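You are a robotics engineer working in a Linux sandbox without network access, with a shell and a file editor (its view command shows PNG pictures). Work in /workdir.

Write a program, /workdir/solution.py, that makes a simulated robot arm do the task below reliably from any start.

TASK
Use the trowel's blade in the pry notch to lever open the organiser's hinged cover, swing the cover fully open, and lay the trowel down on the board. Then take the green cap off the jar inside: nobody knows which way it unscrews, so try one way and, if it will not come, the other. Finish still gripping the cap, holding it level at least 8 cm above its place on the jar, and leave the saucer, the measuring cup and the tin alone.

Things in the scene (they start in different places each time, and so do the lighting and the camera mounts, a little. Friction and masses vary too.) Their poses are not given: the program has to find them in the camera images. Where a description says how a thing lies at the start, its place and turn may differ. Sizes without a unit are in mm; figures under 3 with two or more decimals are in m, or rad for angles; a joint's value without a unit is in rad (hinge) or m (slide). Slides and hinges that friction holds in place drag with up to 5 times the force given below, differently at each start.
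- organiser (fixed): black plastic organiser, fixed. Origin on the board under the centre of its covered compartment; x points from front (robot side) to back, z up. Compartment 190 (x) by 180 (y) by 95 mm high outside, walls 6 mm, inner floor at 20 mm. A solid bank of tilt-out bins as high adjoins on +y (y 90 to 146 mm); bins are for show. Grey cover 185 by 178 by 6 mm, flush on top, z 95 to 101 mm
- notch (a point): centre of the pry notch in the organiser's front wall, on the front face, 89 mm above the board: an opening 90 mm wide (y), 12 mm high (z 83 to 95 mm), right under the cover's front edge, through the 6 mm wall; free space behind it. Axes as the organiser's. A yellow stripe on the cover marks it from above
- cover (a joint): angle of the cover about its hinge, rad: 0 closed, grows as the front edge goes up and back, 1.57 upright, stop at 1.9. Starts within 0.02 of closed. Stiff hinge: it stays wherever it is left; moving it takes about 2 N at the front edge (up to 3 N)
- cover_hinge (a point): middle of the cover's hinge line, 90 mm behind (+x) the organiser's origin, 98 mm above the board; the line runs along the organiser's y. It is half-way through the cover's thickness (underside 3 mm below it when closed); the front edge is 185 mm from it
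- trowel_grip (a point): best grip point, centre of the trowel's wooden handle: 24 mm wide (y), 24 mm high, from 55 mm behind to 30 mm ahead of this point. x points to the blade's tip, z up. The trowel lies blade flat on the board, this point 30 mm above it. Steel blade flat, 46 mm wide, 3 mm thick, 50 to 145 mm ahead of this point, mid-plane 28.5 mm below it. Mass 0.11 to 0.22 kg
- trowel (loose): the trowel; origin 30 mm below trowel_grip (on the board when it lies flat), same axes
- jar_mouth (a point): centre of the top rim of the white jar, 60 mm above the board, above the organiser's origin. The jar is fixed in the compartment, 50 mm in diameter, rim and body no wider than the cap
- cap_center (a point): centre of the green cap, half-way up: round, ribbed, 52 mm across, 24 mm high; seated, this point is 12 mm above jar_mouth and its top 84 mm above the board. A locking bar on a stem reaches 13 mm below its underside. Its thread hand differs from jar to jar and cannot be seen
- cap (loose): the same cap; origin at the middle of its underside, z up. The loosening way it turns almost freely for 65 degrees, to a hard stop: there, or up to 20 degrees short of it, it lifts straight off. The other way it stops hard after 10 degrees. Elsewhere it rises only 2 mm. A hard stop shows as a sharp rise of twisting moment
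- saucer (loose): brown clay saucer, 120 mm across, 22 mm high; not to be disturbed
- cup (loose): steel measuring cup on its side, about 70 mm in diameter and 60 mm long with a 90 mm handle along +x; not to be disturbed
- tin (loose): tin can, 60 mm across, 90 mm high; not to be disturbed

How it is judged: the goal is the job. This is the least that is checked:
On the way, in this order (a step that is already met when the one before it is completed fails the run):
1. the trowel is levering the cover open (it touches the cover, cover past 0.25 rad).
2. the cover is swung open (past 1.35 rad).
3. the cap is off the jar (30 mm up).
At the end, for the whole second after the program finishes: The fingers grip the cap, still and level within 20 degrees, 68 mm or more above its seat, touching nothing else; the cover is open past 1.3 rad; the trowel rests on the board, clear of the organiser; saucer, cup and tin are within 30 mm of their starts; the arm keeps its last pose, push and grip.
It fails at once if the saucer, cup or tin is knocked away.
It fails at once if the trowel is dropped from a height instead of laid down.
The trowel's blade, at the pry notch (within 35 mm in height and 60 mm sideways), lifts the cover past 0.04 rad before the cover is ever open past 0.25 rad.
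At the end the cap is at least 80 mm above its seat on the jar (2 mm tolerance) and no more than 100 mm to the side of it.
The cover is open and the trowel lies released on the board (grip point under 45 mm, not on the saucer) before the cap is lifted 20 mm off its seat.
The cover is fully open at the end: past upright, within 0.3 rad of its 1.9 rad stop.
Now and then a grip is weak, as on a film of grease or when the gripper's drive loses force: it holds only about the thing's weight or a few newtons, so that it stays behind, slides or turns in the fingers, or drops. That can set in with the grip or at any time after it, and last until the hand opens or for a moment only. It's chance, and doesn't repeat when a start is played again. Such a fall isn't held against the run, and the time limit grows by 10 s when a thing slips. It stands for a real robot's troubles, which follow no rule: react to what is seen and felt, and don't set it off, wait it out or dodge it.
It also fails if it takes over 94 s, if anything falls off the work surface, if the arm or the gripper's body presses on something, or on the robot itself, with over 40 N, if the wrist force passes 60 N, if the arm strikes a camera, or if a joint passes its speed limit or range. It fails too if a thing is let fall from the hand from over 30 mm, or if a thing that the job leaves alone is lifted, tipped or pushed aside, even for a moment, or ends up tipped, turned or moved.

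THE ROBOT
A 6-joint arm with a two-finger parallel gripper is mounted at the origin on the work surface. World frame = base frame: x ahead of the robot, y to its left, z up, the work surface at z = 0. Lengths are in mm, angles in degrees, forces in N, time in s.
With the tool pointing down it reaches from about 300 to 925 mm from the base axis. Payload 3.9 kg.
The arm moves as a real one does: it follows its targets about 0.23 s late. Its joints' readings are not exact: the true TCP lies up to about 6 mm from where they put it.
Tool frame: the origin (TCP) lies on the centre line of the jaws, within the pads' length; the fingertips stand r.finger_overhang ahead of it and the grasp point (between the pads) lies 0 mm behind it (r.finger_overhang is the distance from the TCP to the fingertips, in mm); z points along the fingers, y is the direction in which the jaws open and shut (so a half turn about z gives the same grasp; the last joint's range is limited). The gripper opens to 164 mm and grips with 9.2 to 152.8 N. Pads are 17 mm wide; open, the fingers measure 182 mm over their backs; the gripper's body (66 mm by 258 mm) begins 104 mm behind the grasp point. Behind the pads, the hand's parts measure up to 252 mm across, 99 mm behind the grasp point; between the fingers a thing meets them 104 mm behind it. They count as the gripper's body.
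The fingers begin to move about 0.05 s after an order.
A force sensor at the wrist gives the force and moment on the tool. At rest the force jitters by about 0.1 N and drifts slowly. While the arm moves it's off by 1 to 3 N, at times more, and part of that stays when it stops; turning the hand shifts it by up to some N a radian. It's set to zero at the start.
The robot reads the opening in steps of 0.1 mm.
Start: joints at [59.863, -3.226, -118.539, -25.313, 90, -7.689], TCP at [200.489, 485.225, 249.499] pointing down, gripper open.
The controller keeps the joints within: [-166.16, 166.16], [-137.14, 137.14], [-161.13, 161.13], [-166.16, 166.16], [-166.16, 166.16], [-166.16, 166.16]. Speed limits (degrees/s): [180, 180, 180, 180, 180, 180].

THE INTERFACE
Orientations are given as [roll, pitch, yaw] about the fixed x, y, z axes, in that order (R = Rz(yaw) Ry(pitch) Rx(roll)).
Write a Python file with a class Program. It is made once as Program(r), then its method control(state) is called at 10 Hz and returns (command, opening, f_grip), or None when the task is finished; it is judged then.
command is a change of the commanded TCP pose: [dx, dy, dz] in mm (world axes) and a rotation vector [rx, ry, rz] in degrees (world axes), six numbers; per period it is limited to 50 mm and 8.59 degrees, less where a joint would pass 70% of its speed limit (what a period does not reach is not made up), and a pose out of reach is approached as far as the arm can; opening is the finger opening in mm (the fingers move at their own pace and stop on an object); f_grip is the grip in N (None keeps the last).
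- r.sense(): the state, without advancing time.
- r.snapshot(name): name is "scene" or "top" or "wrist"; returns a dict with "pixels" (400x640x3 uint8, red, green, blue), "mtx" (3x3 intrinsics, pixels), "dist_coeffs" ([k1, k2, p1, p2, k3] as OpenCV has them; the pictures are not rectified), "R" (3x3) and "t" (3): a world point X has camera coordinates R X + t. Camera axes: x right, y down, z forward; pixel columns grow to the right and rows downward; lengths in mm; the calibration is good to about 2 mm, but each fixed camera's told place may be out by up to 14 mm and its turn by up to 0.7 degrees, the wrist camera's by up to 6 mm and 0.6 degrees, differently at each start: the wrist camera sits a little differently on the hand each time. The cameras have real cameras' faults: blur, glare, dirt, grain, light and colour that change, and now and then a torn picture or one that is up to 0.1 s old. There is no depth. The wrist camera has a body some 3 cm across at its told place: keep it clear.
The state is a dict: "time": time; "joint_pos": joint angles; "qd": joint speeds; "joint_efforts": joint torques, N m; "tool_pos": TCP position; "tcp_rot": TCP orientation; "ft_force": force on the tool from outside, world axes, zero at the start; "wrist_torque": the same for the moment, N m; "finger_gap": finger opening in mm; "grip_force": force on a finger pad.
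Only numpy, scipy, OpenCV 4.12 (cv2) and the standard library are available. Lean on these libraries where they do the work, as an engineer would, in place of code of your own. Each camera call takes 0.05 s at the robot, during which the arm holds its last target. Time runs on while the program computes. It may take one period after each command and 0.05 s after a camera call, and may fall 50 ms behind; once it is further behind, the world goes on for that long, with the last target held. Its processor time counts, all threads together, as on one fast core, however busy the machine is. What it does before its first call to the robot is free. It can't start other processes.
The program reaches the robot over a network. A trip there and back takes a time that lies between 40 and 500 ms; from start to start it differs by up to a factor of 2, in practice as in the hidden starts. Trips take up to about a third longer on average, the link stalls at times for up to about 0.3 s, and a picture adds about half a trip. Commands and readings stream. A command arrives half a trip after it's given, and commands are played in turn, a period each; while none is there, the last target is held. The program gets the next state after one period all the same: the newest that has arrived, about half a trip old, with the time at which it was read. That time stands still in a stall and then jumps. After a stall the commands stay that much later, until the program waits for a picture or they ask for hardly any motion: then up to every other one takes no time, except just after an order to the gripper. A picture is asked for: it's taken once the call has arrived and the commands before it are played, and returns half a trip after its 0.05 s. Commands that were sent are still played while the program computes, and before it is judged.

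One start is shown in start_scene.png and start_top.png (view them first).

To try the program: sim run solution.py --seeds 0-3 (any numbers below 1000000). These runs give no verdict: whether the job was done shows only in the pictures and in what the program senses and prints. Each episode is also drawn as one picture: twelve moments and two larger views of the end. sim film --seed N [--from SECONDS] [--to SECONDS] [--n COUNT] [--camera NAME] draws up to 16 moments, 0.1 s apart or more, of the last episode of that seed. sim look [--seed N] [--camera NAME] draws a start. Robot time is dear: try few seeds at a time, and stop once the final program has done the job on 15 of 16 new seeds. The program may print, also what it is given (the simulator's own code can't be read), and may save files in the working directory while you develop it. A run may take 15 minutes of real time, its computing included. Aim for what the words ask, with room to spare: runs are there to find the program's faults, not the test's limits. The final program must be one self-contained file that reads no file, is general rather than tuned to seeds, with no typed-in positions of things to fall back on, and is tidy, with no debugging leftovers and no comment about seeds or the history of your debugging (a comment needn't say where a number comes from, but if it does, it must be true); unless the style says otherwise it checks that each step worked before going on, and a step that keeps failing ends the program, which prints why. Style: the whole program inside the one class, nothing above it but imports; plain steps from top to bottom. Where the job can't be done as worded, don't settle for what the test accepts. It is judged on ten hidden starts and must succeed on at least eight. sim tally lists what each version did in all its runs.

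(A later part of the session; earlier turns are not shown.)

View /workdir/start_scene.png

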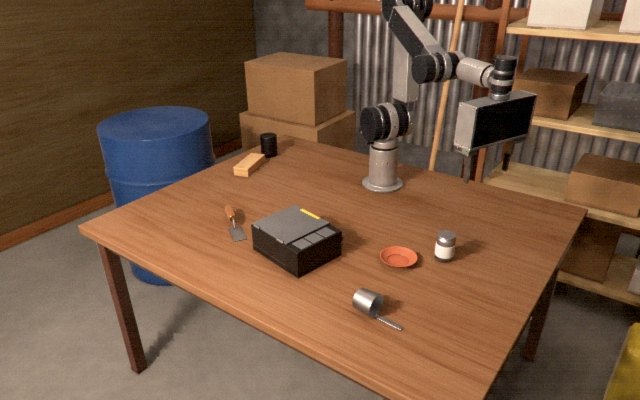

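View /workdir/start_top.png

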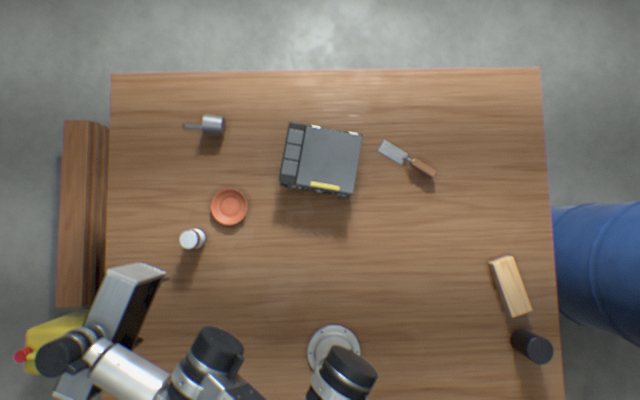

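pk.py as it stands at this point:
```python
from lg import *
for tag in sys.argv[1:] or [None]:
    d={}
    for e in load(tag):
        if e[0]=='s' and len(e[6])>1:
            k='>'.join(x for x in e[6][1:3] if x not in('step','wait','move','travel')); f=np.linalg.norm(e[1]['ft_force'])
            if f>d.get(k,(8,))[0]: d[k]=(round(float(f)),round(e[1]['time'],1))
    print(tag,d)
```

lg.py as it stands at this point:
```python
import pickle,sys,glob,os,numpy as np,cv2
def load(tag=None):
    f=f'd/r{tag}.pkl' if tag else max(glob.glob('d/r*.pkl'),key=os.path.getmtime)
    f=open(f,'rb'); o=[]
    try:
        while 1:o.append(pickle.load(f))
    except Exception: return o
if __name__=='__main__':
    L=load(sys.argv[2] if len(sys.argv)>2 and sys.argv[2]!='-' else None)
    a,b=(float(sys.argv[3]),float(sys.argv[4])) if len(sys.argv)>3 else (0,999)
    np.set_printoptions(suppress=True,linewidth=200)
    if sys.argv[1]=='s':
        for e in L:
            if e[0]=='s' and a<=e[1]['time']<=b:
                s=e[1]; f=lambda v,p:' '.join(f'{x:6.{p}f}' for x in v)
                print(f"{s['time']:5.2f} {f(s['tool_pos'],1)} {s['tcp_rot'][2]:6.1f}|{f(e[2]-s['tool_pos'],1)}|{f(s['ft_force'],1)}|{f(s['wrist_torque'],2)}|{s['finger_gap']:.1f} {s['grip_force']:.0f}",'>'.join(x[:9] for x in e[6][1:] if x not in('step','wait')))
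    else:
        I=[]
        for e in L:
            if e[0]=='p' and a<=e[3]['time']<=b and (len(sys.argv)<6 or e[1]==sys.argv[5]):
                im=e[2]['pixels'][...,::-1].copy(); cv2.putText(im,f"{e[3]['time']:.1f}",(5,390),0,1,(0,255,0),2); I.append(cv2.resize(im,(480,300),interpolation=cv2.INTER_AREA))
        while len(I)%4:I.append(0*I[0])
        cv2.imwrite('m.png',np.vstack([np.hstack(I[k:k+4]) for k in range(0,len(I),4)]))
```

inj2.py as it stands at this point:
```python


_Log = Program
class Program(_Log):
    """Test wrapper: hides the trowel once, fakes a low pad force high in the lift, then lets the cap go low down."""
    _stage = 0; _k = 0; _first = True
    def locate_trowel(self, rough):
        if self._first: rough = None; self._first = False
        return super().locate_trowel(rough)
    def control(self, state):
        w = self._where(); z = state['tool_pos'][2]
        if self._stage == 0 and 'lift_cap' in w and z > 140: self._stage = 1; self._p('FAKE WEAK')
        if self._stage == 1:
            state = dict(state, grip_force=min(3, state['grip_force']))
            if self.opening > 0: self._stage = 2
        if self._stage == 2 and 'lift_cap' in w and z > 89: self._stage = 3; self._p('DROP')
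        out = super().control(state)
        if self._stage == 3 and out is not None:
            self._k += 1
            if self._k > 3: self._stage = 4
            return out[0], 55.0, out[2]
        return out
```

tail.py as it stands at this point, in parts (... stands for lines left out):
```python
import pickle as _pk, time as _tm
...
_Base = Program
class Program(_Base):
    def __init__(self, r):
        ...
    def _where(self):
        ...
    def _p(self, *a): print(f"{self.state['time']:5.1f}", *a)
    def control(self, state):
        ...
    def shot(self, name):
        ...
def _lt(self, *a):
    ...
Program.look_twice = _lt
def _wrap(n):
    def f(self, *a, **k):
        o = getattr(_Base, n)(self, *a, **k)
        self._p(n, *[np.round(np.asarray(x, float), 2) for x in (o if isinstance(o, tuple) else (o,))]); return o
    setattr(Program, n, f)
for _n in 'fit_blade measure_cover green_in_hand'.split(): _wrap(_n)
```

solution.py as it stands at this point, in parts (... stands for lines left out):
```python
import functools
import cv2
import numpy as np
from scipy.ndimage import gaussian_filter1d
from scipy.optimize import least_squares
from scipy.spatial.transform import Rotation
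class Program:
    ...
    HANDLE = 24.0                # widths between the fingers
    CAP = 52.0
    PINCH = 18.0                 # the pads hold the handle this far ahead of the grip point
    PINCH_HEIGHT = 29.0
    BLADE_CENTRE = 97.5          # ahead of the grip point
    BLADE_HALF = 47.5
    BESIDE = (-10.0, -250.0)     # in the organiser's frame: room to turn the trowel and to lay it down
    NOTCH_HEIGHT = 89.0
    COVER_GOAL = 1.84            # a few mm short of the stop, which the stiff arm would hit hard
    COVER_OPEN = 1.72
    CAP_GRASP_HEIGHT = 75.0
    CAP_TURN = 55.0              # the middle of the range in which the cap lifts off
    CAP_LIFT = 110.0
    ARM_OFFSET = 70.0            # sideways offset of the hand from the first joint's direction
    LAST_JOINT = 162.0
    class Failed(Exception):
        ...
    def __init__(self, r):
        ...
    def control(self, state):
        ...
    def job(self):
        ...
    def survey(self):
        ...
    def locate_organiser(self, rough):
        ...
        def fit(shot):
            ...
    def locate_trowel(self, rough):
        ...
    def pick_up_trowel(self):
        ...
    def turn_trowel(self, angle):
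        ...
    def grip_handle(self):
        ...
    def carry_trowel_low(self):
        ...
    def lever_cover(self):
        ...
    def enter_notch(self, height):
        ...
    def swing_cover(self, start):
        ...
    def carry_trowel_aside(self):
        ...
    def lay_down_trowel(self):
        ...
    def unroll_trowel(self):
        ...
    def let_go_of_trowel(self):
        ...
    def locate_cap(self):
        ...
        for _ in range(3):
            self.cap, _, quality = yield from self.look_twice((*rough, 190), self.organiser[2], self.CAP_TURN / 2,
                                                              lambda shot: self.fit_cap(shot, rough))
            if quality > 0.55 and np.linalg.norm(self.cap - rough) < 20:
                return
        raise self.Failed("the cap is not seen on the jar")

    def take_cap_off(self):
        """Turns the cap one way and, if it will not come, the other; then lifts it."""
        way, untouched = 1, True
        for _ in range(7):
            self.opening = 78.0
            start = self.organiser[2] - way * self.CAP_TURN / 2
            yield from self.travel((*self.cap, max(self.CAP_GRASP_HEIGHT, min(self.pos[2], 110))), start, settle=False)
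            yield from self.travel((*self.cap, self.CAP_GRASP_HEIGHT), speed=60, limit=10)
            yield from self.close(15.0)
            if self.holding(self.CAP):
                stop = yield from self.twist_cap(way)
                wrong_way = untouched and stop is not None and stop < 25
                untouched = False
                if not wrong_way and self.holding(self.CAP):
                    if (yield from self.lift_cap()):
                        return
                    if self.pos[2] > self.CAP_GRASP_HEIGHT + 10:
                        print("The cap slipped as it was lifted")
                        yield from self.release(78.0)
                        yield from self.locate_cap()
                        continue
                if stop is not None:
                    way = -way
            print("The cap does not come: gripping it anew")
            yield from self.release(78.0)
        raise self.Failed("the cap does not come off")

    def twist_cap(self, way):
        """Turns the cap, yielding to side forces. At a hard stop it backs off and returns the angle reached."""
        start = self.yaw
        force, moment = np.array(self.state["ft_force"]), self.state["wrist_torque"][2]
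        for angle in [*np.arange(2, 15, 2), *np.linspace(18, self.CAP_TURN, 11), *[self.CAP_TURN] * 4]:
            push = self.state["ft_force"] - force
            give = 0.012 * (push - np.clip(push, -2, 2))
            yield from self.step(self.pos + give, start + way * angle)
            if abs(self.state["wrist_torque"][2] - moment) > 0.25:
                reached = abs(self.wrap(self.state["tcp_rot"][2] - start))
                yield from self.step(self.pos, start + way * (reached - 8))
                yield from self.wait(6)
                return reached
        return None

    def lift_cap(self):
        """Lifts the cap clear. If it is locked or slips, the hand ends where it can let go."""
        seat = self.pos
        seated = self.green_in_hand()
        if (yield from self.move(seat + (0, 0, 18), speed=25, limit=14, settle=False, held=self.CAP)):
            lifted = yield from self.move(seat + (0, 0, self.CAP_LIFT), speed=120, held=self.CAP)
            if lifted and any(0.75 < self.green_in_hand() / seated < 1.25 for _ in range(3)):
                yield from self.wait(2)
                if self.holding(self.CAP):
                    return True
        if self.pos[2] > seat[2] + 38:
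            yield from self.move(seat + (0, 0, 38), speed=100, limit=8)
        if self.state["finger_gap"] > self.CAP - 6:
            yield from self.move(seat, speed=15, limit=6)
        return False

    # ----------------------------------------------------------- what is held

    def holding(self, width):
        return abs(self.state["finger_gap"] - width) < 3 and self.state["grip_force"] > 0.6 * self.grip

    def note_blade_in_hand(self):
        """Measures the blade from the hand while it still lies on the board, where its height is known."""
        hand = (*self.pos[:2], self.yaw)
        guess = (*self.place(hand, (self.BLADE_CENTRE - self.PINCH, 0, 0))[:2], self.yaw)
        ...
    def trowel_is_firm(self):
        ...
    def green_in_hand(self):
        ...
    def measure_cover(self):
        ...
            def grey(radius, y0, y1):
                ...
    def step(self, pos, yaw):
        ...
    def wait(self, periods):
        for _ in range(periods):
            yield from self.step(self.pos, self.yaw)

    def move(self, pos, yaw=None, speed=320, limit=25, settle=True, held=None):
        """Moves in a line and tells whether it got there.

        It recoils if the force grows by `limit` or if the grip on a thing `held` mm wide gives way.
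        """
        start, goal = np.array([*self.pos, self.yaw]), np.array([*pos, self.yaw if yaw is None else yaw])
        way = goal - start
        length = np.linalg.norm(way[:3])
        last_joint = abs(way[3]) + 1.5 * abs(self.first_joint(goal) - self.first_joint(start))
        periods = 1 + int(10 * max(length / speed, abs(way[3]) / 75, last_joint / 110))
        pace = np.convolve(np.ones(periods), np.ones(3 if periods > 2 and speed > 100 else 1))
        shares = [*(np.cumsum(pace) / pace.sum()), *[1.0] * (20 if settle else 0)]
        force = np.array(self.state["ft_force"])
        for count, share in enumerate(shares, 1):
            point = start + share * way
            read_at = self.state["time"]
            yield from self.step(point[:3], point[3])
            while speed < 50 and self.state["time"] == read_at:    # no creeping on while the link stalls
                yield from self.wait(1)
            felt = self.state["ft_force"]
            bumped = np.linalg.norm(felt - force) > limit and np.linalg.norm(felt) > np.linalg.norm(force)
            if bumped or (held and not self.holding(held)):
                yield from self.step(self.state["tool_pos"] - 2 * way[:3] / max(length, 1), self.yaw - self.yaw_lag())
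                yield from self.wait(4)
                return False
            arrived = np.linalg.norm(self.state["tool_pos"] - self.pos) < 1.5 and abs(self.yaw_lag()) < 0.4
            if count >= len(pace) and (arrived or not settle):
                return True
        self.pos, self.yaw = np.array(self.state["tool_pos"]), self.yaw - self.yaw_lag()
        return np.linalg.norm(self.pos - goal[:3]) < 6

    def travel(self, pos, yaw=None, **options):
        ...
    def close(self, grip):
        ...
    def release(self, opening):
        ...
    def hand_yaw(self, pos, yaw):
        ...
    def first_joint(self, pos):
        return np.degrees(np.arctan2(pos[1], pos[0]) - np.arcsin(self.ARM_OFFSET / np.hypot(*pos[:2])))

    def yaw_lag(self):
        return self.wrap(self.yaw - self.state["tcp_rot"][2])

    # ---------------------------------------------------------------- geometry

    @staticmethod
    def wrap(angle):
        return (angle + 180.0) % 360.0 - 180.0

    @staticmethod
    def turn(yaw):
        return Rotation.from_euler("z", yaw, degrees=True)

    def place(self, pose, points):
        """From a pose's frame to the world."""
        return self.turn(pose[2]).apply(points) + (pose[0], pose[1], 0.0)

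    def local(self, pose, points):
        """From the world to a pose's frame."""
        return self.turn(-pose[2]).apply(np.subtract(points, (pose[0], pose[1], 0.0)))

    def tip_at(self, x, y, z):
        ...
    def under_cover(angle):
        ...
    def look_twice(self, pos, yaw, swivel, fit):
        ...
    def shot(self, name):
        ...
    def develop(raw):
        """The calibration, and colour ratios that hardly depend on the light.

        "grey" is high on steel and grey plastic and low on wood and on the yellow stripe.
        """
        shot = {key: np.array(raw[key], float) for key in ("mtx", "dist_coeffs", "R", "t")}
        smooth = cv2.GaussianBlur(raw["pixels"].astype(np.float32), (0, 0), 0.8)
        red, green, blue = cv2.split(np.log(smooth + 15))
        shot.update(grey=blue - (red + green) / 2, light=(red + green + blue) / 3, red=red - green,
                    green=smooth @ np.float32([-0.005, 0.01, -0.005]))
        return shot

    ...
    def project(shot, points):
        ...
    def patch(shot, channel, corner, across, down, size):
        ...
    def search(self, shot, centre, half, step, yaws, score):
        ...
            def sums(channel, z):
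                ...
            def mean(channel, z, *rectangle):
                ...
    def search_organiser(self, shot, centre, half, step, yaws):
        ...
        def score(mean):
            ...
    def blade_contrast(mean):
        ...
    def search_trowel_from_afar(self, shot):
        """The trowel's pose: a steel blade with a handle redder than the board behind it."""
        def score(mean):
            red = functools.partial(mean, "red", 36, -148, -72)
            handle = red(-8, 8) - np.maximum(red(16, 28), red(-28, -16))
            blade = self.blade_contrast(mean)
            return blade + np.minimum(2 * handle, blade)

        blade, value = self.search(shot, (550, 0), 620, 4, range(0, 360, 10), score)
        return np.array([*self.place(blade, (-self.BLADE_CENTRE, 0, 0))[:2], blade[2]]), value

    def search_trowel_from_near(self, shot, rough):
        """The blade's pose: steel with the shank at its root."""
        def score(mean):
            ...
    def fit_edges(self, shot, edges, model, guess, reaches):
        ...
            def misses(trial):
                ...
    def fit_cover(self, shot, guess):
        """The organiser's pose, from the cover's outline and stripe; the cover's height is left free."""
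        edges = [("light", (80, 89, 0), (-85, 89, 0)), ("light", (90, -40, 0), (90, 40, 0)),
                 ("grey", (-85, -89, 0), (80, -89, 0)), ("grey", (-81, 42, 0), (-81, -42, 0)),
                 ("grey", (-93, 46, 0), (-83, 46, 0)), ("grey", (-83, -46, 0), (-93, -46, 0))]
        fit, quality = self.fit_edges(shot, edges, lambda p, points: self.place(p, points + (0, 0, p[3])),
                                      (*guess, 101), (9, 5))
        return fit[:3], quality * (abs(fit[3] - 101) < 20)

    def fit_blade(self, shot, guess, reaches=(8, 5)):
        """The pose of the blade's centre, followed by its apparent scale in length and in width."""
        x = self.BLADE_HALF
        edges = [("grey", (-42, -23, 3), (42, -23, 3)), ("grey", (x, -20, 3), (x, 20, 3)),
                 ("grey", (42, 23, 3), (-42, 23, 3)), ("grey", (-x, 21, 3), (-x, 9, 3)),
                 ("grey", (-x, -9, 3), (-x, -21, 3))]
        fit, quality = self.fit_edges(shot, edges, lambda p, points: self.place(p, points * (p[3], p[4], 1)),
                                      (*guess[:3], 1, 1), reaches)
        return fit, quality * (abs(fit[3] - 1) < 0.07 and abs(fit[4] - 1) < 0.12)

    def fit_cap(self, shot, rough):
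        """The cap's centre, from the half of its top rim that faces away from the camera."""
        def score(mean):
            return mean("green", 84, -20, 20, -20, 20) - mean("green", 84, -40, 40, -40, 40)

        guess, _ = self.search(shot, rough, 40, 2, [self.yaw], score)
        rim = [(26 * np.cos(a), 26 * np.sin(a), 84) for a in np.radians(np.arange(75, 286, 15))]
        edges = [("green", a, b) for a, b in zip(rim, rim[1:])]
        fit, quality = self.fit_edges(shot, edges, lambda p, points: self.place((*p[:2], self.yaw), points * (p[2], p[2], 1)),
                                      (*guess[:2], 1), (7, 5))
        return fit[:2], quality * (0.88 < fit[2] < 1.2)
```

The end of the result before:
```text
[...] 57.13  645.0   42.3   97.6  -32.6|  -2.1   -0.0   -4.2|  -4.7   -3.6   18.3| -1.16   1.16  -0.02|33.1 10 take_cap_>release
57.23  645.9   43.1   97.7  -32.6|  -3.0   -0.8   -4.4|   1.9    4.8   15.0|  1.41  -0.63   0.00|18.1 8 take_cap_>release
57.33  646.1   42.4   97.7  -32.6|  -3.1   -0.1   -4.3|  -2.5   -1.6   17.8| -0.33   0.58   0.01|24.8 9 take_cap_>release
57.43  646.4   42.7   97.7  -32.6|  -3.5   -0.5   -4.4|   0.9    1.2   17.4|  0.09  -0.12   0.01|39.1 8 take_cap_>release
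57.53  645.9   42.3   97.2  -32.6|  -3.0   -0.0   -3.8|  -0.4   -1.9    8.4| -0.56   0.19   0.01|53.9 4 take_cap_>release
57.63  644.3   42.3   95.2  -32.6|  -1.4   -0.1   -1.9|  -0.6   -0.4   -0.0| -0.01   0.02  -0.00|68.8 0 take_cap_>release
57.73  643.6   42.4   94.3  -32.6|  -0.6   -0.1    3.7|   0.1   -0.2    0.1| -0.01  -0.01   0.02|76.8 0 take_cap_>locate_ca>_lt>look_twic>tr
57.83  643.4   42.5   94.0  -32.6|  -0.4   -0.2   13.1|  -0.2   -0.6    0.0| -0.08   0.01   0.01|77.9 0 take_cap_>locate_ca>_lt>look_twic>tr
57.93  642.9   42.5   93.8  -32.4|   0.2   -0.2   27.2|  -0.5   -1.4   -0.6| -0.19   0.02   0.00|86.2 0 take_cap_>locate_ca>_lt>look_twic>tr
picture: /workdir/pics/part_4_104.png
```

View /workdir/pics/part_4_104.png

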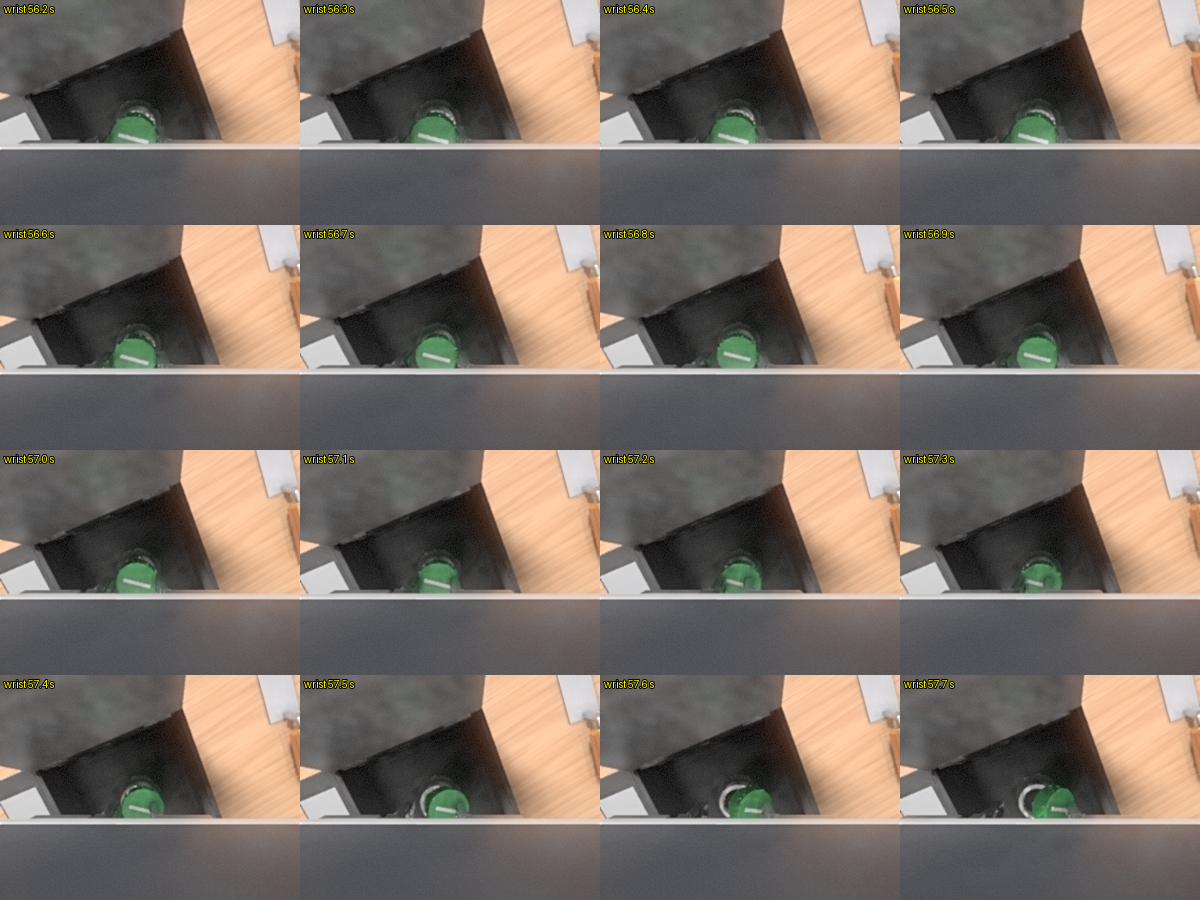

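```bash
cd /workdir; python3 - <<'E'
s=open('solution.py').read()
def rep(a,b):
    global s
    assert s.count(a)==1,a
    s=s.replace(a,b)
rep('''                yield from self.step(self.state["tool_pos"] - 2 * way[:3] / max(length, 1), self.yaw - self.yaw_lag())
''','''                halt = self.state["tool_pos"] - 2 * way[:3] / max(length, 1)
                if not bumped:
                    halt[2] = max(halt[2], self.pos[2])    # never back down on to what may have fallen
                yield from self.step(halt, self.yaw - self.yaw_lag())
''')
rep('''                yield from self.step(self.pos, start + way * (reached - 8))
                yield from self.wait(6)
''','''                yield from self.wait(4)    # the pads slip on the cap until the hand has stopped
                yield from self.move(self.pos, self.yaw - self.yaw_lag() - 9 * way)
''')
rep("It recoils if the force grows by `limit` or if","It halts if the force grows by `limit` or if")
open('solution.py','w').write(s)
E
sed -i 's/_first = True/_first = False/; s/z > 89/z > 91/' inj2.py
cat solution.py tail.py inj2.py > dev.py; sim run dev.py --seeds 105 | grep -v fit_blade; python3 pk.py; python3 lg.py p - 38 99 wrist
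```

View /workdir/m.png

```text
seed 105: ran (69.43 s, 0.23 s of it while the program computed)
  peaks (forces smoothed over 0.04 s; joint_speed as a share of its limit): {'wrist_N': 21.97, 'joint_speed': 0.38}
  printed:
    tag 3173721
      4.4 look_twice [577.98   9.     1.25] [ 0.51 -5.7 ] 1.0
     30.9 measure_cover 1.9
     34.3 look_twice [578.24   7.48] [-0.55  0.35] 1.0
    The cap does not come: gripping it anew
     43.0 green_in_hand 0.41
     44.9 FAKE WEAK
     45.0 weak? 3 51.7 ['take_cap_off', 'lift_cap']
    The cap does not come: gripping it anew
     54.8 green_in_hand 0.38
     55.9 DROP
    The cap slipped as it was lifted
     60.8 look_twice [579.26   5.7 ] [-0.47  0.22] 1.0
     65.4 green_in_hand 0.38
     67.8 green_in_hand 0.44
    Done: the cover is open, the trowel is down and the cap is off
seed 105 drawn, picture: /workdir/pics/film_19_105.png
1 run
None {'take_cap_off>twist_cap': (21, 53.5)}
```

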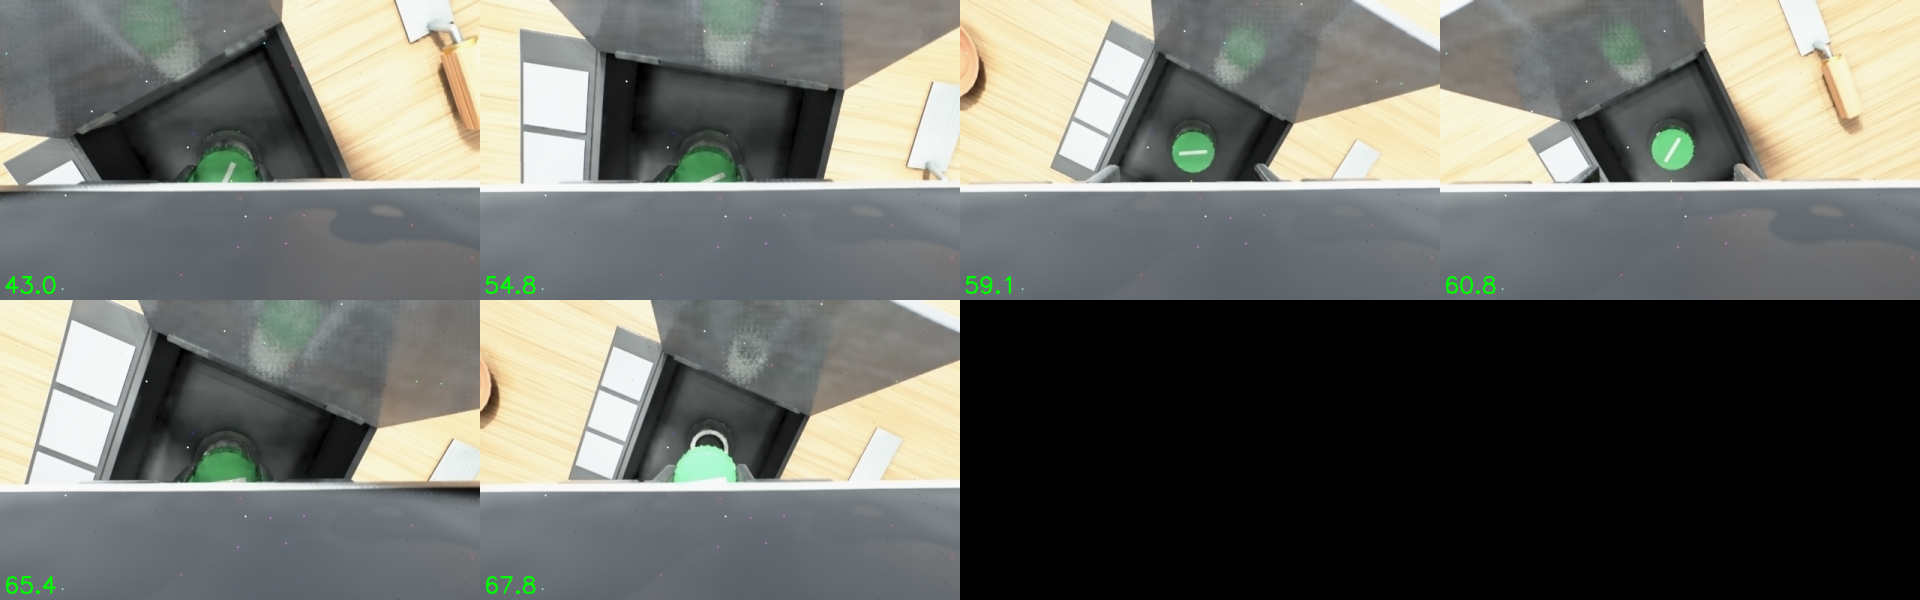

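```bash
cd /workdir; python3 - <<'E'
s=open('solution.py').read()
def block(a,b,new):
    global s
    i=s.index(a); j=s.index(b,i); s=s[:i]+new+s[j:]
block("    def take_cap_off","    def twist_cap",'''    def take_cap_off(self):
        """Turns the cap one way and, if it will not come, the other; then lifts it."""
        way, outcome = 1, "locked"
        for attempt in range(8):
            yield from self.grip_cap(self.organiser[2] - way * self.CAP_TURN / 2)
            stop = (yield from self.twist_cap(way)) if outcome == "locked" else None
            wrong_way = attempt == 0 and stop is not None and stop < 25
            outcome = "locked" if wrong_way else (yield from self.lift_cap())
            if outcome == "off":
                return
            print(f"The cap is not off ({outcome}): gripping it anew")
            yield from self.release(78.0)
            if outcome == "locked" and stop is not None:
                way = -way
            if self.pos[2] > self.CAP_GRASP_HEIGHT + 10:
                yield from self.locate_cap()
        raise self.Failed("the cap does not come off")

    def grip_cap(self, yaw):
        """The grip is light, so that the pads slip before a hard stop can load the wrist."""
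        self.opening = 78.0
        yield from self.travel((*self.cap, np.clip(self.pos[2], self.CAP_GRASP_HEIGHT, 110)), yaw, settle=False)
        yield from self.travel((*self.cap, self.CAP_GRASP_HEIGHT), speed=60, limit=10)
        for _ in range(3):
            yield from self.close(15.0)
            if self.holding(self.CAP):
                return
            yield from self.release(78.0)
        raise self.Failed("no grip on the cap")

''')
block("    def lift_cap","    # ----",'''    def lift_cap(self):
        """Lifts the cap and returns "off", or else "locked" or "slipped" with the hand where it can let go."""
        seat = self.pos
        seated = self.green_in_hand()
        if (yield from self.move(seat + (0, 0, 18), speed=25, limit=14, settle=False, held=self.CAP)):
            outcome = "slipped"
            lifted = yield from self.move(seat + (0, 0, self.CAP_LIFT), speed=120, held=self.CAP)
            if lifted and any(0.72 < self.green_in_hand() / seated < 1.35 for _ in range(3)):
                yield from self.wait(2)
                if self.holding(self.CAP):
                    return "off"
        else:
            outcome = "locked" if self.holding(self.CAP) else "slipped"
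        if self.pos[2] > seat[2] + 38:
            yield from self.move(seat + (0, 0, 38), speed=100, limit=8)
        if self.state["finger_gap"] > self.CAP - 6:
            yield from self.move(seat, speed=15, limit=6)
        return outcome

''')
open('solution.py','w').write(s)
E
sed -n 1,400p solution.py; awk 'length>120{print FILENAME":"FNR}' solution.py
```

```text
import functools

import cv2
import numpy as np
from scipy.ndimage import gaussian_filter1d
from scipy.optimize import least_squares
from scipy.spatial.transform import Rotation


class Program:
    """Pries the organiser open with the trowel, lays the trowel down and takes the cap off the jar.

    Each step is a generator that yields one command per period. The hand points straight down.
    A pose is (x, y, yaw) on the board. Units are mm, degrees and N; the cover's angle is in rad.
    """

    HANDLE = 24.0                # widths between the fingers
    CAP = 52.0
    PINCH = 18.0                 # the pads hold the handle this far ahead of the grip point
    PINCH_HEIGHT = 29.0
    BLADE_CENTRE = 97.5          # ahead of the grip point
    BLADE_HALF = 47.5
    BESIDE = (-10.0, -250.0)     # in the organiser's frame: room to turn the trowel and to lay it down
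    NOTCH_HEIGHT = 89.0
    COVER_GOAL = 1.84            # a few mm short of the stop, which the stiff arm would hit hard
    COVER_OPEN = 1.72
    CAP_GRASP_HEIGHT = 75.0
    CAP_TURN = 55.0              # the middle of the range in which the cap lifts off
    CAP_LIFT = 110.0
    ARM_OFFSET = 70.0            # sideways offset of the hand from the first joint's direction
    LAST_JOINT = 162.0

    class Failed(Exception):
        """A step kept failing."""

    def __init__(self, r):
        self.r = r
        self.steps = self.job()

    def control(self, state):
        self.state = state
        try:
            return next(self.steps, None)
        except self.Failed as why:
            print("Giving up:", why)
            return None

    # ----------------------------------------------------------------- the job

    def job(self):
        self.home = np.array(self.state["tool_pos"], float)
        self.pos, self.yaw = self.home, float(self.state["tcp_rot"][2])
        self.opening, self.grip = 164.0, 40.0
        self.camera_error = np.zeros(2)

        rough_organiser, rough_trowel = self.survey()
        yield from self.locate_organiser(rough_organiser)
        yield from self.locate_trowel(rough_trowel)
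        for _ in range(4):
            yield from self.pick_up_trowel()
            yield from self.lever_cover()
            yield from self.carry_trowel_aside()
            yield from self.lay_down_trowel()
            self.cover = self.measure_cover()
            if self.cover > self.COVER_OPEN:
                break
            print(f"The cover is only at {self.cover:.2f} rad: trying again")
        else:
            raise self.Failed("the cover does not open")
        yield from self.locate_cap()
        yield from self.take_cap_off()
        print("Done: the cover is open, the trowel is down and the cap is off")

    def survey(self):
        """Rough poses of the organiser and the trowel, from the top camera."""
        for _ in range(4):
            shot = self.shot("top")
            organiser, organiser_score = self.search_organiser(shot, (600, 0), 400, 4, range(-45, 46, 5))
            trowel, trowel_score = self.search_trowel_from_afar(shot)
            if min(organiser_score, trowel_score) > 0.1:
                return organiser, trowel
        raise self.Failed("the top camera does not show the organiser and the trowel")

    def locate_organiser(self, rough):
        """Measures the organiser's pose and the wrist camera's error, and notes where the scene camera shows it."""
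        def fit(shot):
            guess, _ = self.search_organiser(shot, rough[:2], 50, 2, rough[2] + np.arange(-8, 9, 2))
            return self.fit_cover(shot, guess)

        for attempt in range(3):
            view = self.place(rough, (-68, 0, 305 + 20 * attempt))
            self.organiser, error, quality = yield from self.look_twice(view, rough[2], 20, fit)
            if quality > 0.65:
                self.organiser_in_scene, score = self.search_organiser(self.shot("scene"), self.organiser[:2], 70, 2,
                                                                       [self.organiser[2]])
                if score > 0.05:
                    self.camera_error, self.cover = error, 0.0
                    return
        raise self.Failed("the organiser's cover cannot be made out")

    def locate_trowel(self, rough):
        """Fits the blade in the wrist camera; if it is not about `rough`, asks the top camera."""
        self.opening = 54.0
        for _ in range(3):
            if rough is None:
                yield from self.travel((*self.pos[:2], 320), settle=False)
                yield from self.travel((*self.home[:2], 320), self.organiser[2], settle=False)
                yield from self.wait(3)
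                rough, _ = self.search_trowel_from_afar(self.shot("top"))
                yield from self.travel((*rough[:2], 320), settle=False)
            view = self.place(rough, (self.PINCH, 0, 180))
            for shift in (0, 15):
                yield from self.travel(view + (shift, shift, 0), self.hand_yaw(view, rough[2]))
                shot = self.shot("wrist")
                guess, score = self.search_trowel_from_near(shot, rough)
                blade, quality = self.fit_blade(shot, guess)
                if score > 0.1 and quality > 0.7:
                    self.trowel = np.array([*self.place(blade, (-self.BLADE_CENTRE, 0, 0))[:2], blade[2]])
                    return
            rough = None
        raise self.Failed("the trowel is not seen lying on the board")

    def pick_up_trowel(self):
        """Ends beside the organiser, the trowel held as it lay and pointing the way it has to go in."""
        for _ in range(6):
            pinch = self.place(self.trowel, (self.PINCH, 0, self.PINCH_HEIGHT))
            yaw = self.hand_yaw(pinch, self.trowel[2])
            askew = self.wrap(self.trowel[2] - yaw)
            yield from self.travel(pinch + (0, 0, 45), yaw, settle=abs(yaw - self.yaw) > 20)
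            if not (yield from self.move(pinch, speed=60, limit=10)):
                print("The fingers do not get down to the trowel's handle")
                yield from self.let_go_of_trowel()
            elif abs(askew) > 2:
                yield from self.turn_trowel(-askew - 12 * np.sign(askew))
                yield from self.let_go_of_trowel()
            elif not ((yield from self.grip_handle()) and self.note_blade_in_hand()):
                yield from self.let_go_of_trowel()
            elif (yield from self.carry_trowel_low()) and self.trowel_is_firm():
                return
            else:
                print("The trowel slipped as it was carried: gripping it anew")
                yield from self.lay_down_trowel()
        raise self.Failed("no firm grip on the trowel")

    def turn_trowel(self, angle):
        """Turns the trowel on the board, about its blade, to where the last joint can follow it."""
        yield from self.close(20.0)
        arm = np.array([self.BLADE_CENTRE - self.PINCH, 0, 0])
        pivot = self.pos + self.turn(self.yaw).apply(arm)
        goal = pivot - self.turn(self.yaw + angle).apply(arm) + (0, 0, 2)
        yield from self.move(goal, self.yaw + angle, speed=60, limit=15)

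    def grip_handle(self):
        """Closes lightly, so that the handle squares up, then hard, so that it can take the cover's drag."""
        for _ in range(3):
            yield from self.close(20.0)
            yield from self.close(150.0)
            if self.holding(self.HANDLE):
                return True
            print("No good grip on the trowel: gripping it anew")
            yield from self.release(54.0)
        return False

    def carry_trowel_low(self):
        """Skims the board, so that a fall does no harm: first clear of the organiser, then round."""
        x, y, z = self.local(self.organiser, self.pos) + (0, 0, 18)
        for point, speed in (((x, y, z), 60), ((x, min(y, self.BESIDE[1]), z), 250), ((*self.BESIDE, z), 250)):
            pos = self.place(self.organiser, point)
            yaw = np.clip(self.yaw, *(self.first_joint(pos) + (-self.LAST_JOINT, self.LAST_JOINT)))
            if not (yield from self.move(pos, yaw, speed, limit=12, settle=False, held=self.HANDLE)):
                return False
        return (yield from self.move(self.pos, self.organiser[2], limit=12, held=self.HANDLE))

    def lever_cover(self):
        """Brings the blade under the cover's front edge and swings the cover, unless the trowel slips."""
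        start = max(self.cover - 0.15, -0.025)
        x, z = self.under_cover(start)
        arrived = yield from self.move(self.tip_at(-105, -140, 105), limit=12, held=self.HANDLE)
        if not (arrived and self.trowel_is_firm()):
            print("The trowel slipped on the way to the organiser")
            return
        if z < 105:
            z = max(z, self.NOTCH_HEIGHT)
            entered = yield from self.enter_notch(z)
        else:
            entered = yield from self.move(self.tip_at(-115, 0, z), limit=12, held=self.HANDLE)
        if entered and (yield from self.move(self.tip_at(x, 0, z), speed=40 if z < 105 else 80, limit=10, held=self.HANDLE)):
            yield from self.swing_cover(start)

    def enter_notch(self, height):
        """Feels the blade's tip through the front wall, trying a little higher and lower if it is stopped."""
        for z in (height, height + 4, height - 4):
            if not (yield from self.move(self.tip_at(-104, 0, z), speed=200, limit=12, held=self.HANDLE)):
                return False
            if (yield from self.move(self.tip_at(-88, 0, z), speed=10, limit=5, settle=False)):
                return True
            print("The blade missed the notch")
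            yield from self.move(self.tip_at(-104, 0, z), speed=40)
        return False

    def swing_cover(self, start):
        """Leads the blade's tip round the hinge for as long as the cover's drag is felt."""
        hinge_axis = self.turn(self.organiser[2]).apply((0, 1, 0))
        force, moment = np.array(self.state["ft_force"]), np.array(self.state["wrist_torque"])
        angle, peak, slack = start, 0.0, 0
        while angle < self.COVER_GOAL:
            pace = np.interp(angle, (0.1, 0.3, 1.65, 1.8), (0.02, 0.055, 0.055, 0.015))
            angle = min(angle + pace, self.COVER_GOAL)
            x, z = self.under_cover(angle)
            yield from self.step(self.tip_at(x, 0, z), self.yaw)
            drag = (self.state["wrist_torque"] - moment) @ hinge_axis
            peak = max(peak, drag)
            slack = slack + 1 if angle > self.cover + 0.2 and drag < max(0.12, peak / 4) else 0
            if slack > 3 or not self.holding(self.HANDLE) or np.linalg.norm(self.state["ft_force"] - force) > 35:
                print("The swing is broken off: the cover does not follow the blade")
                return
        yield from self.wait(4)

    def carry_trowel_aside(self):
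        """Backs away from the cover and goes round to the side of the organiser that has no bins."""
        x, y, z = self.local(self.organiser, self.pos)
        if abs(y) < 100:
            x -= 50
            yield from self.move(self.place(self.organiser, (x, y, z + 10)), speed=120, settle=False)
            z = max(z + 10, 160 if x < -230 else 240)
            yield from self.move(self.place(self.organiser, (x, y, z)), settle=False)
        yield from self.move(self.place(self.organiser, (x, self.BESIDE[1], z)), settle=False)
        yield from self.travel(self.place(self.organiser, (*self.BESIDE, 150)))

    def lay_down_trowel(self):
        """Lowers the trowel on to the board, lets go, and checks that it lies there."""
        above, down = (*self.pos[:2], self.PINCH_HEIGHT + 8), (*self.pos[:2], self.PINCH_HEIGHT)
        if self.trowel_is_firm() and (yield from self.move(above, speed=120, limit=10, held=self.HANDLE)):
            yield from self.move(down, speed=10, limit=4)
        else:
            yield from self.unroll_trowel()
        yield from self.let_go_of_trowel()

    def unroll_trowel(self):
        """Lays down a trowel that hangs askew: with a light grip, the hand swings down about its tip."""
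        if self.holding(self.HANDLE):
            self.grip = 15.0
        yield from self.wait(2)
        backward = self.turn(self.yaw).apply((-1, 0, 0))
        rest = self.state["ft_force"][2]
        for _ in range(60):
            height, push = self.pos[2], self.state["ft_force"][2] - rest
            if self.state["finger_gap"] < self.HANDLE - 6:
                print("The trowel has fallen from the fingers")
                self.opening = 54.0
                yield from self.step(self.state["tool_pos"] + (0, 0, 10), self.yaw)
                return
            if height <= self.PINCH_HEIGHT + 1 or (push > 6 and height < 50):
                break
            back = 0.0 if height > 135 else height / 137
            down = np.sqrt(1 - back ** 2) if push < 6 else -0.2
            stride = np.interp(height, (self.PINCH_HEIGHT + 3, 70, 100), (1.5, 3, 8))
            yield from self.step(self.pos + stride * (back * backward - (0, 0, down)), self.yaw)
        else:
            raise self.Failed("the trowel cannot be lowered on to the board")
        yield from self.wait(3)

    def let_go_of_trowel(self):
        rough = self.place((*self.pos[:2], self.yaw), (-self.PINCH, 0, 0))
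        yield from self.release(54.0)
        yield from self.travel((*self.pos[:2], max(self.pos[2], 120)), settle=False)
        yield from self.locate_trowel(np.array([*rough[:2], self.yaw]))

    def locate_cap(self):
        self.opening = 120.0
        rough = self.organiser[:2]
        for _ in range(3):
            self.cap, _, quality = yield from self.look_twice((*rough, 190), self.organiser[2], self.CAP_TURN / 2,
                                                              lambda shot: self.fit_cap(shot, rough))
            if quality > 0.55 and np.linalg.norm(self.cap - rough) < 20:
                return
        raise self.Failed("the cap is not seen on the jar")

    def take_cap_off(self):
        """Turns the cap one way and, if it will not come, the other; then lifts it."""
        way, outcome = 1, "locked"
        for attempt in range(8):
            yield from self.grip_cap(self.organiser[2] - way * self.CAP_TURN / 2)
            stop = (yield from self.twist_cap(way)) if outcome == "locked" else None
            wrong_way = attempt == 0 and stop is not None and stop < 25
            outcome = "locked" if wrong_way else (yield from self.lift_cap())
            if outcome == "off":
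                return
            print(f"The cap is not off ({outcome}): gripping it anew")
            yield from self.release(78.0)
            if outcome == "locked" and stop is not None:
                way = -way
            if self.pos[2] > self.CAP_GRASP_HEIGHT + 10:
                yield from self.locate_cap()
        raise self.Failed("the cap does not come off")

    def grip_cap(self, yaw):
        """The grip is light, so that the pads slip before a hard stop can load the wrist."""
        self.opening = 78.0
        yield from self.travel((*self.cap, np.clip(self.pos[2], self.CAP_GRASP_HEIGHT, 110)), yaw, settle=False)
        yield from self.travel((*self.cap, self.CAP_GRASP_HEIGHT), speed=60, limit=10)
        for _ in range(3):
            yield from self.close(15.0)
            if self.holding(self.CAP):
                return
            yield from self.release(78.0)
        raise self.Failed("no grip on the cap")

    def twist_cap(self, way):
        """Turns the cap, yielding to side forces. At a hard stop it backs off and returns the angle reached."""
        start = self.yaw
        force, moment = np.array(self.state["ft_force"]), self.state["wrist_torque"][2]
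        for angle in [*np.arange(2, 15, 2), *np.linspace(18, self.CAP_TURN, 11), *[self.CAP_TURN] * 4]:
            push = self.state["ft_force"] - force
            give = 0.012 * (push - np.clip(push, -2, 2))
            yield from self.step(self.pos + give, start + way * angle)
            if abs(self.state["wrist_torque"][2] - moment) > 0.25:
                reached = abs(self.wrap(self.state["tcp_rot"][2] - start))
                yield from self.wait(4)    # the pads slip on the cap until the hand has stopped
                yield from self.move(self.pos, self.yaw - self.yaw_lag() - 9 * way)
                return reached
        return None

    def lift_cap(self):
        """Lifts the cap and returns "off", or else "locked" or "slipped" with the hand where it can let go."""
        seat = self.pos
        seated = self.green_in_hand()
        if (yield from self.move(seat + (0, 0, 18), speed=25, limit=14, settle=False, held=self.CAP)):
            outcome = "slipped"
            lifted = yield from self.move(seat + (0, 0, self.CAP_LIFT), speed=120, held=self.CAP)
            if lifted and any(0.72 < self.green_in_hand() / seated < 1.35 for _ in range(3)):
                yield from self.wait(2)
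                if self.holding(self.CAP):
                    return "off"
        else:
            outcome = "locked" if self.holding(self.CAP) else "slipped"
        if self.pos[2] > seat[2] + 38:
            yield from self.move(seat + (0, 0, 38), speed=100, limit=8)
        if self.state["finger_gap"] > self.CAP - 6:
            yield from self.move(seat, speed=15, limit=6)
        return outcome

    # ----------------------------------------------------------- what is held

    def holding(self, width):
        return abs(self.state["finger_gap"] - width) < 3 and self.state["grip_force"] > 0.6 * self.grip

    def note_blade_in_hand(self):
        """Measures the blade from the hand while it still lies on the board, where its height is known."""
        hand = (*self.pos[:2], self.yaw)
        guess = (*self.place(hand, (self.BLADE_CENTRE - self.PINCH, 0, 0))[:2], self.yaw)
        for _ in range(3):
            self.grasp_shot = self.shot("wrist")
            self.grasp_blade, quality = self.fit_blade(self.grasp_shot, guess, (14, 6, 5))
            if quality > 0.7:
                ahead = self.local(hand, (*self.grasp_blade[:2], 0))[0] + self.BLADE_HALF
                self.tip = np.array([ahead, 0, 1.5 - self.state["tool_pos"][2]])
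                return True
        return False

    def trowel_is_firm(self):
        """True if the grip is full and the wrist camera shows the blade where it was when gripped."""
        for _ in range(3 if self.holding(self.HANDLE) else 0):
            shot = dict(self.shot("wrist"), R=self.grasp_shot["R"], t=self.grasp_shot["t"])
            blade, quality = self.fit_blade(shot, self.grasp_blade)
            ahead = self.local(self.grasp_blade, (*blade[:2], 0))[0]
            longer = (blade[3] - self.grasp_blade[3]) * self.BLADE_HALF
            if quality > 0.6 and abs(ahead + longer) < 1.5 and abs(ahead) < 1.5:
                return True
        return False

    def green_in_hand(self):
        """How much of the space between the fingers the cap fills in the wrist picture."""
        axes = self.turn(self.yaw).as_matrix().T
        corner = self.state["tool_pos"] - 5 * axes[0] - 35 * axes[1]
        green = self.patch(self.shot("wrist"), "green", corner, axes[0], axes[1], (45, 70))
        return max(np.mean(green > max(0.08, np.percentile(green, 90) / 2)), 0.01)

    def measure_cover(self):
        """The cover's angle: the one that puts its yellow stripe where the scene camera shows it."""
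        angles = np.arange(0, 1.93, 0.02)
        for _ in range(4):
            shot = self.shot("scene")

            def grey(radius, y0, y1):
                a, y = np.meshgrid(angles, np.linspace(y0, y1, 12), indexing="ij")
                points = np.dstack([90 - radius * np.cos(a) + 3 * np.sin(a), y, 98 + radius * np.sin(a) + 3 * np.cos(a)])
                pixels = self.project(shot, self.place(self.organiser_in_scene, points.reshape(-1, 3)))
                pixels = pixels.reshape(*a.shape, 2).astype(np.float32)
                return cv2.remap(shot["grey"], pixels, None, cv2.INTER_LINEAR).mean(axis=1)

            scores = np.max([np.min([grey(r, 48, 70), grey(r, -70, -48), grey(r - 25, -40, 40)], axis=0)
                             - np.maximum(grey(r, 5, 42), grey(r, -42, -5)) for r in (174, 178, 182)], axis=0)
            if scores.max() > 0.05:
                return angles[scores.argmax()]
        raise self.Failed("the scene camera does not show the cover's stripe")

    # ------------------------------------------------------------------ motion

    def step(self, pos, yaw):
solution.py:187
solution.py:387
solution.py:690
```

```bash
cd /workdir; cat > dr.py <<'E'
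from lg import *
for f in sorted(glob.glob('d/r*.pkl'),key=os.path.getmtime):
    L=[e for e in load(f[3:-4]) if e[0]=='s']
    S=[e for e in L if 'swing_cover' in e[6]]
    if len(S)<20: continue
    F=np.array([e[1]['ft_force'] for e in S[:18]]); 
    N=[e[1]['ft_force'] for e in L if 'enter_notch' in e[6]]
    print(f,'Fz drag %.1f'%(F[0,2]-np.median(F[10:,2])),'notch %.1f'%np.ptp(np.array(N)[-12:],axis=0).max(),'unroll' if any('unroll_trowel' in e[6] for e in L) else '')
E
python3 dr.py
```

```text
d/r7257855.pkl Fz drag 5.5 notch 0.8 
d/r7254540.pkl Fz drag 6.6 notch 0.8 
d/r7294700.pkl Fz drag 4.4 notch 0.8 
d/r94570187.pkl Fz drag 5.5 notch 0.8 unroll
d/r62077932.pkl Fz drag 6.3 notch 0.9 unroll
d/r40152773.pkl Fz drag 3.4 notch 0.8 
d/r40195766.pkl Fz drag 2.5 notch 0.7 
d/r40158164.pkl Fz drag 4.8 notch 0.8 
d/r40181380.pkl Fz drag 4.3 notch 0.6 unroll
d/r24120669.pkl Fz drag 3.4 notch 0.8 
d/r3173721.pkl Fz drag 3.0 notch 0.8
```

```bash
cd /workdir; python3 - <<'E'
s=open('solution.py').read()
def rep(a,b):
    global s
    assert s.count(a)==1,a
    s=s.replace(a,b)
rep('''        if entered and (yield from self.move(self.tip_at(x, 0, z), speed=40 if z < 105 else 80, limit=10, held=self.HANDLE)):
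''','''        if entered and (yield from self.move(self.tip_at(x, 0, z), speed=45, limit=10, held=self.HANDLE)):
''')
rep('''                print("The swing is broken off: the cover does not follow the blade")
''','''                print("The swing is broken off: the cover does not follow the blade")
                yield from self.step(self.state["tool_pos"], self.yaw)
''')
rep('''                points = np.dstack([90 - radius * np.cos(a) + 3 * np.sin(a), y, 98 + radius * np.sin(a) + 3 * np.cos(a)])
''','''                x, z = self.on_cover(a, radius, 3)
                points = np.dstack([x, y, z])
''')
rep('''    @staticmethod
    def under_cover(angle):
        """Where the blade's tip (x, z in the organiser's frame) bears on the cover's underside."""
        radius = np.interp(angle, (0.2, 1.0), (162, 150))
        return (90 - radius * np.cos(angle) - 3 * np.sin(angle),
                96.5 + radius * np.sin(angle) - 3 * np.cos(angle))
''','''    def on_cover(self, angle, radius, above):
        """A point `radius` from the hinge and `above` the cover's mid-plane, as x, z in the organiser's frame."""
        return (self.HINGE[0] - radius * np.cos(angle) + above * np.sin(angle),
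                self.HINGE[1] + radius * np.sin(angle) + above * np.cos(angle))

    def under_cover(self, angle):
        """Where the blade's tip has to be (x, z) for its upper edge to bear on the cover's underside."""
        x, z = self.on_cover(angle, np.interp(angle, (0.2, 1.0), (162, 150)), -3)
        return x, z - 1.5
''')
rep("    COVER_GOAL =","    HINGE = (90.0, 98.0)         # x, z in the organiser's frame\n    COVER_GOAL =")
rep("    LAST_JOINT = 162.0\n","    LAST_JOINT = 162.0           # its range, less a margin\n    WORKSPACE = (550.0, 0.0)     # middle of the area that the top camera's picture is searched over\n")
rep("shot, (600, 0), 400,","shot, self.WORKSPACE, 400,")
rep("shot, (550, 0), 620,","shot, self.WORKSPACE, 620,")
rep('''        fit, quality = self.fit_edges(shot, edges, lambda p, points: self.place((*p[:2], self.yaw), points * (p[2], p[2], 1)),
                                      (*guess[:2], 1), (7, 5))
''','''        fit, quality = self.fit_edges(shot, edges,
                                      lambda p, points: self.place((*p[:2], self.yaw), points * (p[2], p[2], 1)),
                                      (*guess[:2], 1), (7, 5))
''')
rep('''    def let_go_of_trowel(self):
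''','''    def let_go_of_trowel(self):
        """Opens, rises, and looks where the trowel lies."""
''')
rep('''    def locate_cap(self):
''','''    def locate_cap(self):
        """Measures the cap's centre, which has to be over the organiser's origin."""
''')
rep('"""The calibration, and colour ratios that hardly depend on the light.','"""The calibration, and the picture split into brightness and three colour contrasts.')
rep("so that the pads slip before a hard stop can load the wrist","so that the pads slip before a hard stop can overload the wrist")
open('solution.py','w').write(s)
t=open('tail.py').read()
t=t.replace('"fit_blade measure','"search_organiser search_trowel_from_afar search_trowel_from_near fit_blade measure').replace("'fit_blade measure","'search_organiser search_trowel_from_afar search_trowel_from_near fit_blade measure")
open('tail.py','w').write(t)
E
awk 'length>120' solution.py; cat solution.py tail.py > dev.py; sim run dev.py --seeds 9,11,39,46
```

```text
seed 9: ran (44.03 s, 0.28 s of it while the program computed)
  peaks (forces smoothed over 0.04 s; joint_speed as a share of its limit): {'wrist_N': 4.42, 'joint_speed': 0.51}
  printed:
    tag 16727230
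      0.0 search_organiser [584.3   58.85  10.  ] 0.41
      0.0 search_trowel_from_afar [ 517.46 -319.92  110.  ] 0.29
      2.8 search_organiser [573.25  51.24   8.  ] 0.5
      4.3 search_organiser [573.41  47.65   6.  ] 0.48
      4.3 look_twice [573.73  54.45   8.43] [ 0.67 -3.33] 1.0
      4.3 search_organiser [570.58  62.07   8.43] 0.36
      6.9 search_trowel_from_near [ 477.96 -234.8   110.  ] 0.38
      6.9 fit_blade [ 479.87 -235.15  108.24    1.02    1.04] 1.0
      9.8 fit_blade [ 479.16 -236.26  109.12    1.02    1.04] 1.0
     13.5 fit_blade [ 478.85 -236.62  108.76    1.03    1.05] 1.0
     15.3 fit_blade [ 479.06 -236.13  108.85    1.02    1.03] 1.0
     27.2 fit_blade [ 479.11 -236.16  108.96    1.02    1.02] 1.0
     32.0 search_trowel_from_near [ 680.83 -180.38    8.43] 0.34
     32.0 fit_blade [ 680.26 -180.72    9.11    1.02    1.03] 1.0
     32.0 measure_cover 1.9
     35.4 look_twice [573.08  54.26] [-0.5  -0.38] 1.0
     39.9 green_in_hand 0.38
     42.3 green_in_hand 0.39
    Done: the cover is open, the trowel is down and the cap is off
seed 11: ran (43.43 s, 0.19 s of it while the program computed)
  peaks (forces smoothed over 0.04 s; joint_speed as a share of its limit): {'wrist_N': 7.67, 'joint_speed': 0.41}
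  printed:
    tag 16800835
      0.0 search_organiser [575.73 -27.6  -15.  ] 0.43
      0.0 search_trowel_from_afar [ 512.2  -444.23  220.  ] 0.28
      3.0 search_organiser [585.93 -27.9  -13.  ] 0.47
      4.4 search_organiser [585.33 -21.61 -13.  ] 0.47
      4.4 look_twice [594.36 -22.71 -13.07] [-6.24 -4.82] 1.0
      4.4 search_organiser [579.78 -50.12 -13.07] 0.48
      6.9 search_trowel_from_near [ 453.92 -514.01  220.  ] 0.45
      6.9 fit_blade [ 455.73 -511.85  221.79    1.01    1.03] 1.0
      9.8 fit_blade [ 455.64 -513.87 -138.46    1.01    1.02] 1.0
     13.8 fit_blade [ 455.61 -513.7  -138.38    1.01    1.03] 1.0
     15.5 fit_blade [ 455.49 -514.39 -138.52    1.01    1.03] 1.0
     27.2 fit_blade [ 455.4  -514.18 -138.7     1.01    1.01] 1.0
     31.6 search_trowel_from_near [ 609.89 -280.9   -13.07] 0.45
     31.6 fit_blade [ 608.69 -281.55  -13.35    1.02    1.02] 1.0
     31.6 measure_cover 1.88
     35.0 look_twice [593.49 -23.58] [0.84 1.14] 1.0
     39.4 green_in_hand 0.46
     41.8 green_in_hand 0.42
    Done: the cover is open, the trowel is down and the cap is off
seed 39: ran (42.72 s, 0.21 s of it while the program computed)
  peaks (forces smoothed over 0.04 s; joint_speed as a share of its limit): {'wrist_N': 5.81, 'joint_speed': 0.51}
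  printed:
    tag 16727329
      0.0 search_organiser [610.77 -85.62  -5.  ] 0.31
      0.0 search_trowel_from_afar [ 454.15 -344.48   50.  ] 0.32
      3.2 search_organiser [607.13 -81.29  -5.  ] 0.53
      4.6 search_organiser [607.13 -81.29  -5.  ] 0.51
      4.6 look_twice [609.62 -79.08  -4.89] [-0.03 -2.68] 0.9772727272727273
      4.6 search_organiser [601.14 -84.38  -4.89] 0.45
      6.8 search_trowel_from_near [ 523.91 -268.5   404.  ] 0.38
      6.8 fit_blade [ 522.73 -268.05  406.08    1.02    1.03] 1.0
      9.6 fit_blade [ 522.71 -267.97   46.05    1.02    1.03] 1.0
     12.4 fit_blade [ 522.68 -268.37   46.22    1.02    1.04] 1.0
     14.2 fit_blade [ 522.73 -267.76   46.14    1.02    1.04] 1.0
     26.0 fit_blade [ 522.82 -267.9    46.04    1.02    1.03] 1.0
     30.9 search_trowel_from_near [ 657.55 -334.1    -4.89] 0.39
     30.9 fit_blade [ 657.93 -333.11   -5.      1.03    1.04] 1.0
     30.9 measure_cover 1.88
     34.3 look_twice [609.02 -79.63] [ 0.37 -0.15] 1.0
     38.7 green_in_hand 0.36
     41.0 green_in_hand 0.39
    Done: the cover is open, the trowel is down and the cap is off
seed 46: ran (48.5 s, 0.15 s of it while the program computed)
  peaks (forces smoothed over 0.04 s; joint_speed as a share of its limit): {'wrist_N': 5.76, 'joint_speed': 0.4}
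  printed:
    tag 16727940
      0.0 search_organiser [586.41 -49.01   5.  ] 0.5
      0.0 search_trowel_from_afar [ 533.39 -324.55  260.  ] 0.38
      3.1 search_organiser [591.34 -36.54   5.  ] 0.47
      4.5 search_organiser [593.51 -38.35   5.  ] 0.47
      4.5 look_twice [589.1  -40.38   4.24] [4.72 1.68] 1.0
      4.5 search_organiser [581.57 -46.96   4.24] 0.44
      6.6 search_trowel_from_near [ 523.06 -417.67  260.  ] 0.43
      6.6 fit_blade [ 522.1  -414.48  257.01    1.01    1.04] 1.0
    No good grip on the trowel: gripping it anew
     10.6 fit_blade [ 521.74 -414.32 -102.89    1.01    1.04] 1.0
     13.9 fit_blade [ 521.96 -414.08 -102.94    1.04    1.03] 1.0
     15.7 fit_blade [ 521.92 -414.75 -102.79    1.02    1.02] 1.0
     27.6 fit_blade [ 521.88 -414.84 -102.76    1.02    1.02] 1.0
     32.4 search_trowel_from_near [ 680.74 -282.27    4.24] 0.44
     32.4 fit_blade [ 679.77 -283.37    4.51    1.03    1.02] 1.0
     32.4 measure_cover 1.9
     35.7 look_twice [589.14 -40.74] [-0.69 -0.88] 1.0
    The cap is not off (locked): gripping it anew
     44.3 green_in_hand 0.38
     46.8 green_in_hand 0.35
    Done: the cover is open, the trowel is down and the cap is off
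seed 9 drawn, picture: /workdir/pics/film_23_9.png
seed 11 drawn, picture: /workdir/pics/film_23_11.png
seed 39 drawn, picture: /workdir/pics/film_23_39.png
seed 46 drawn, picture: /workdir/pics/film_23_46.png
4 run
```

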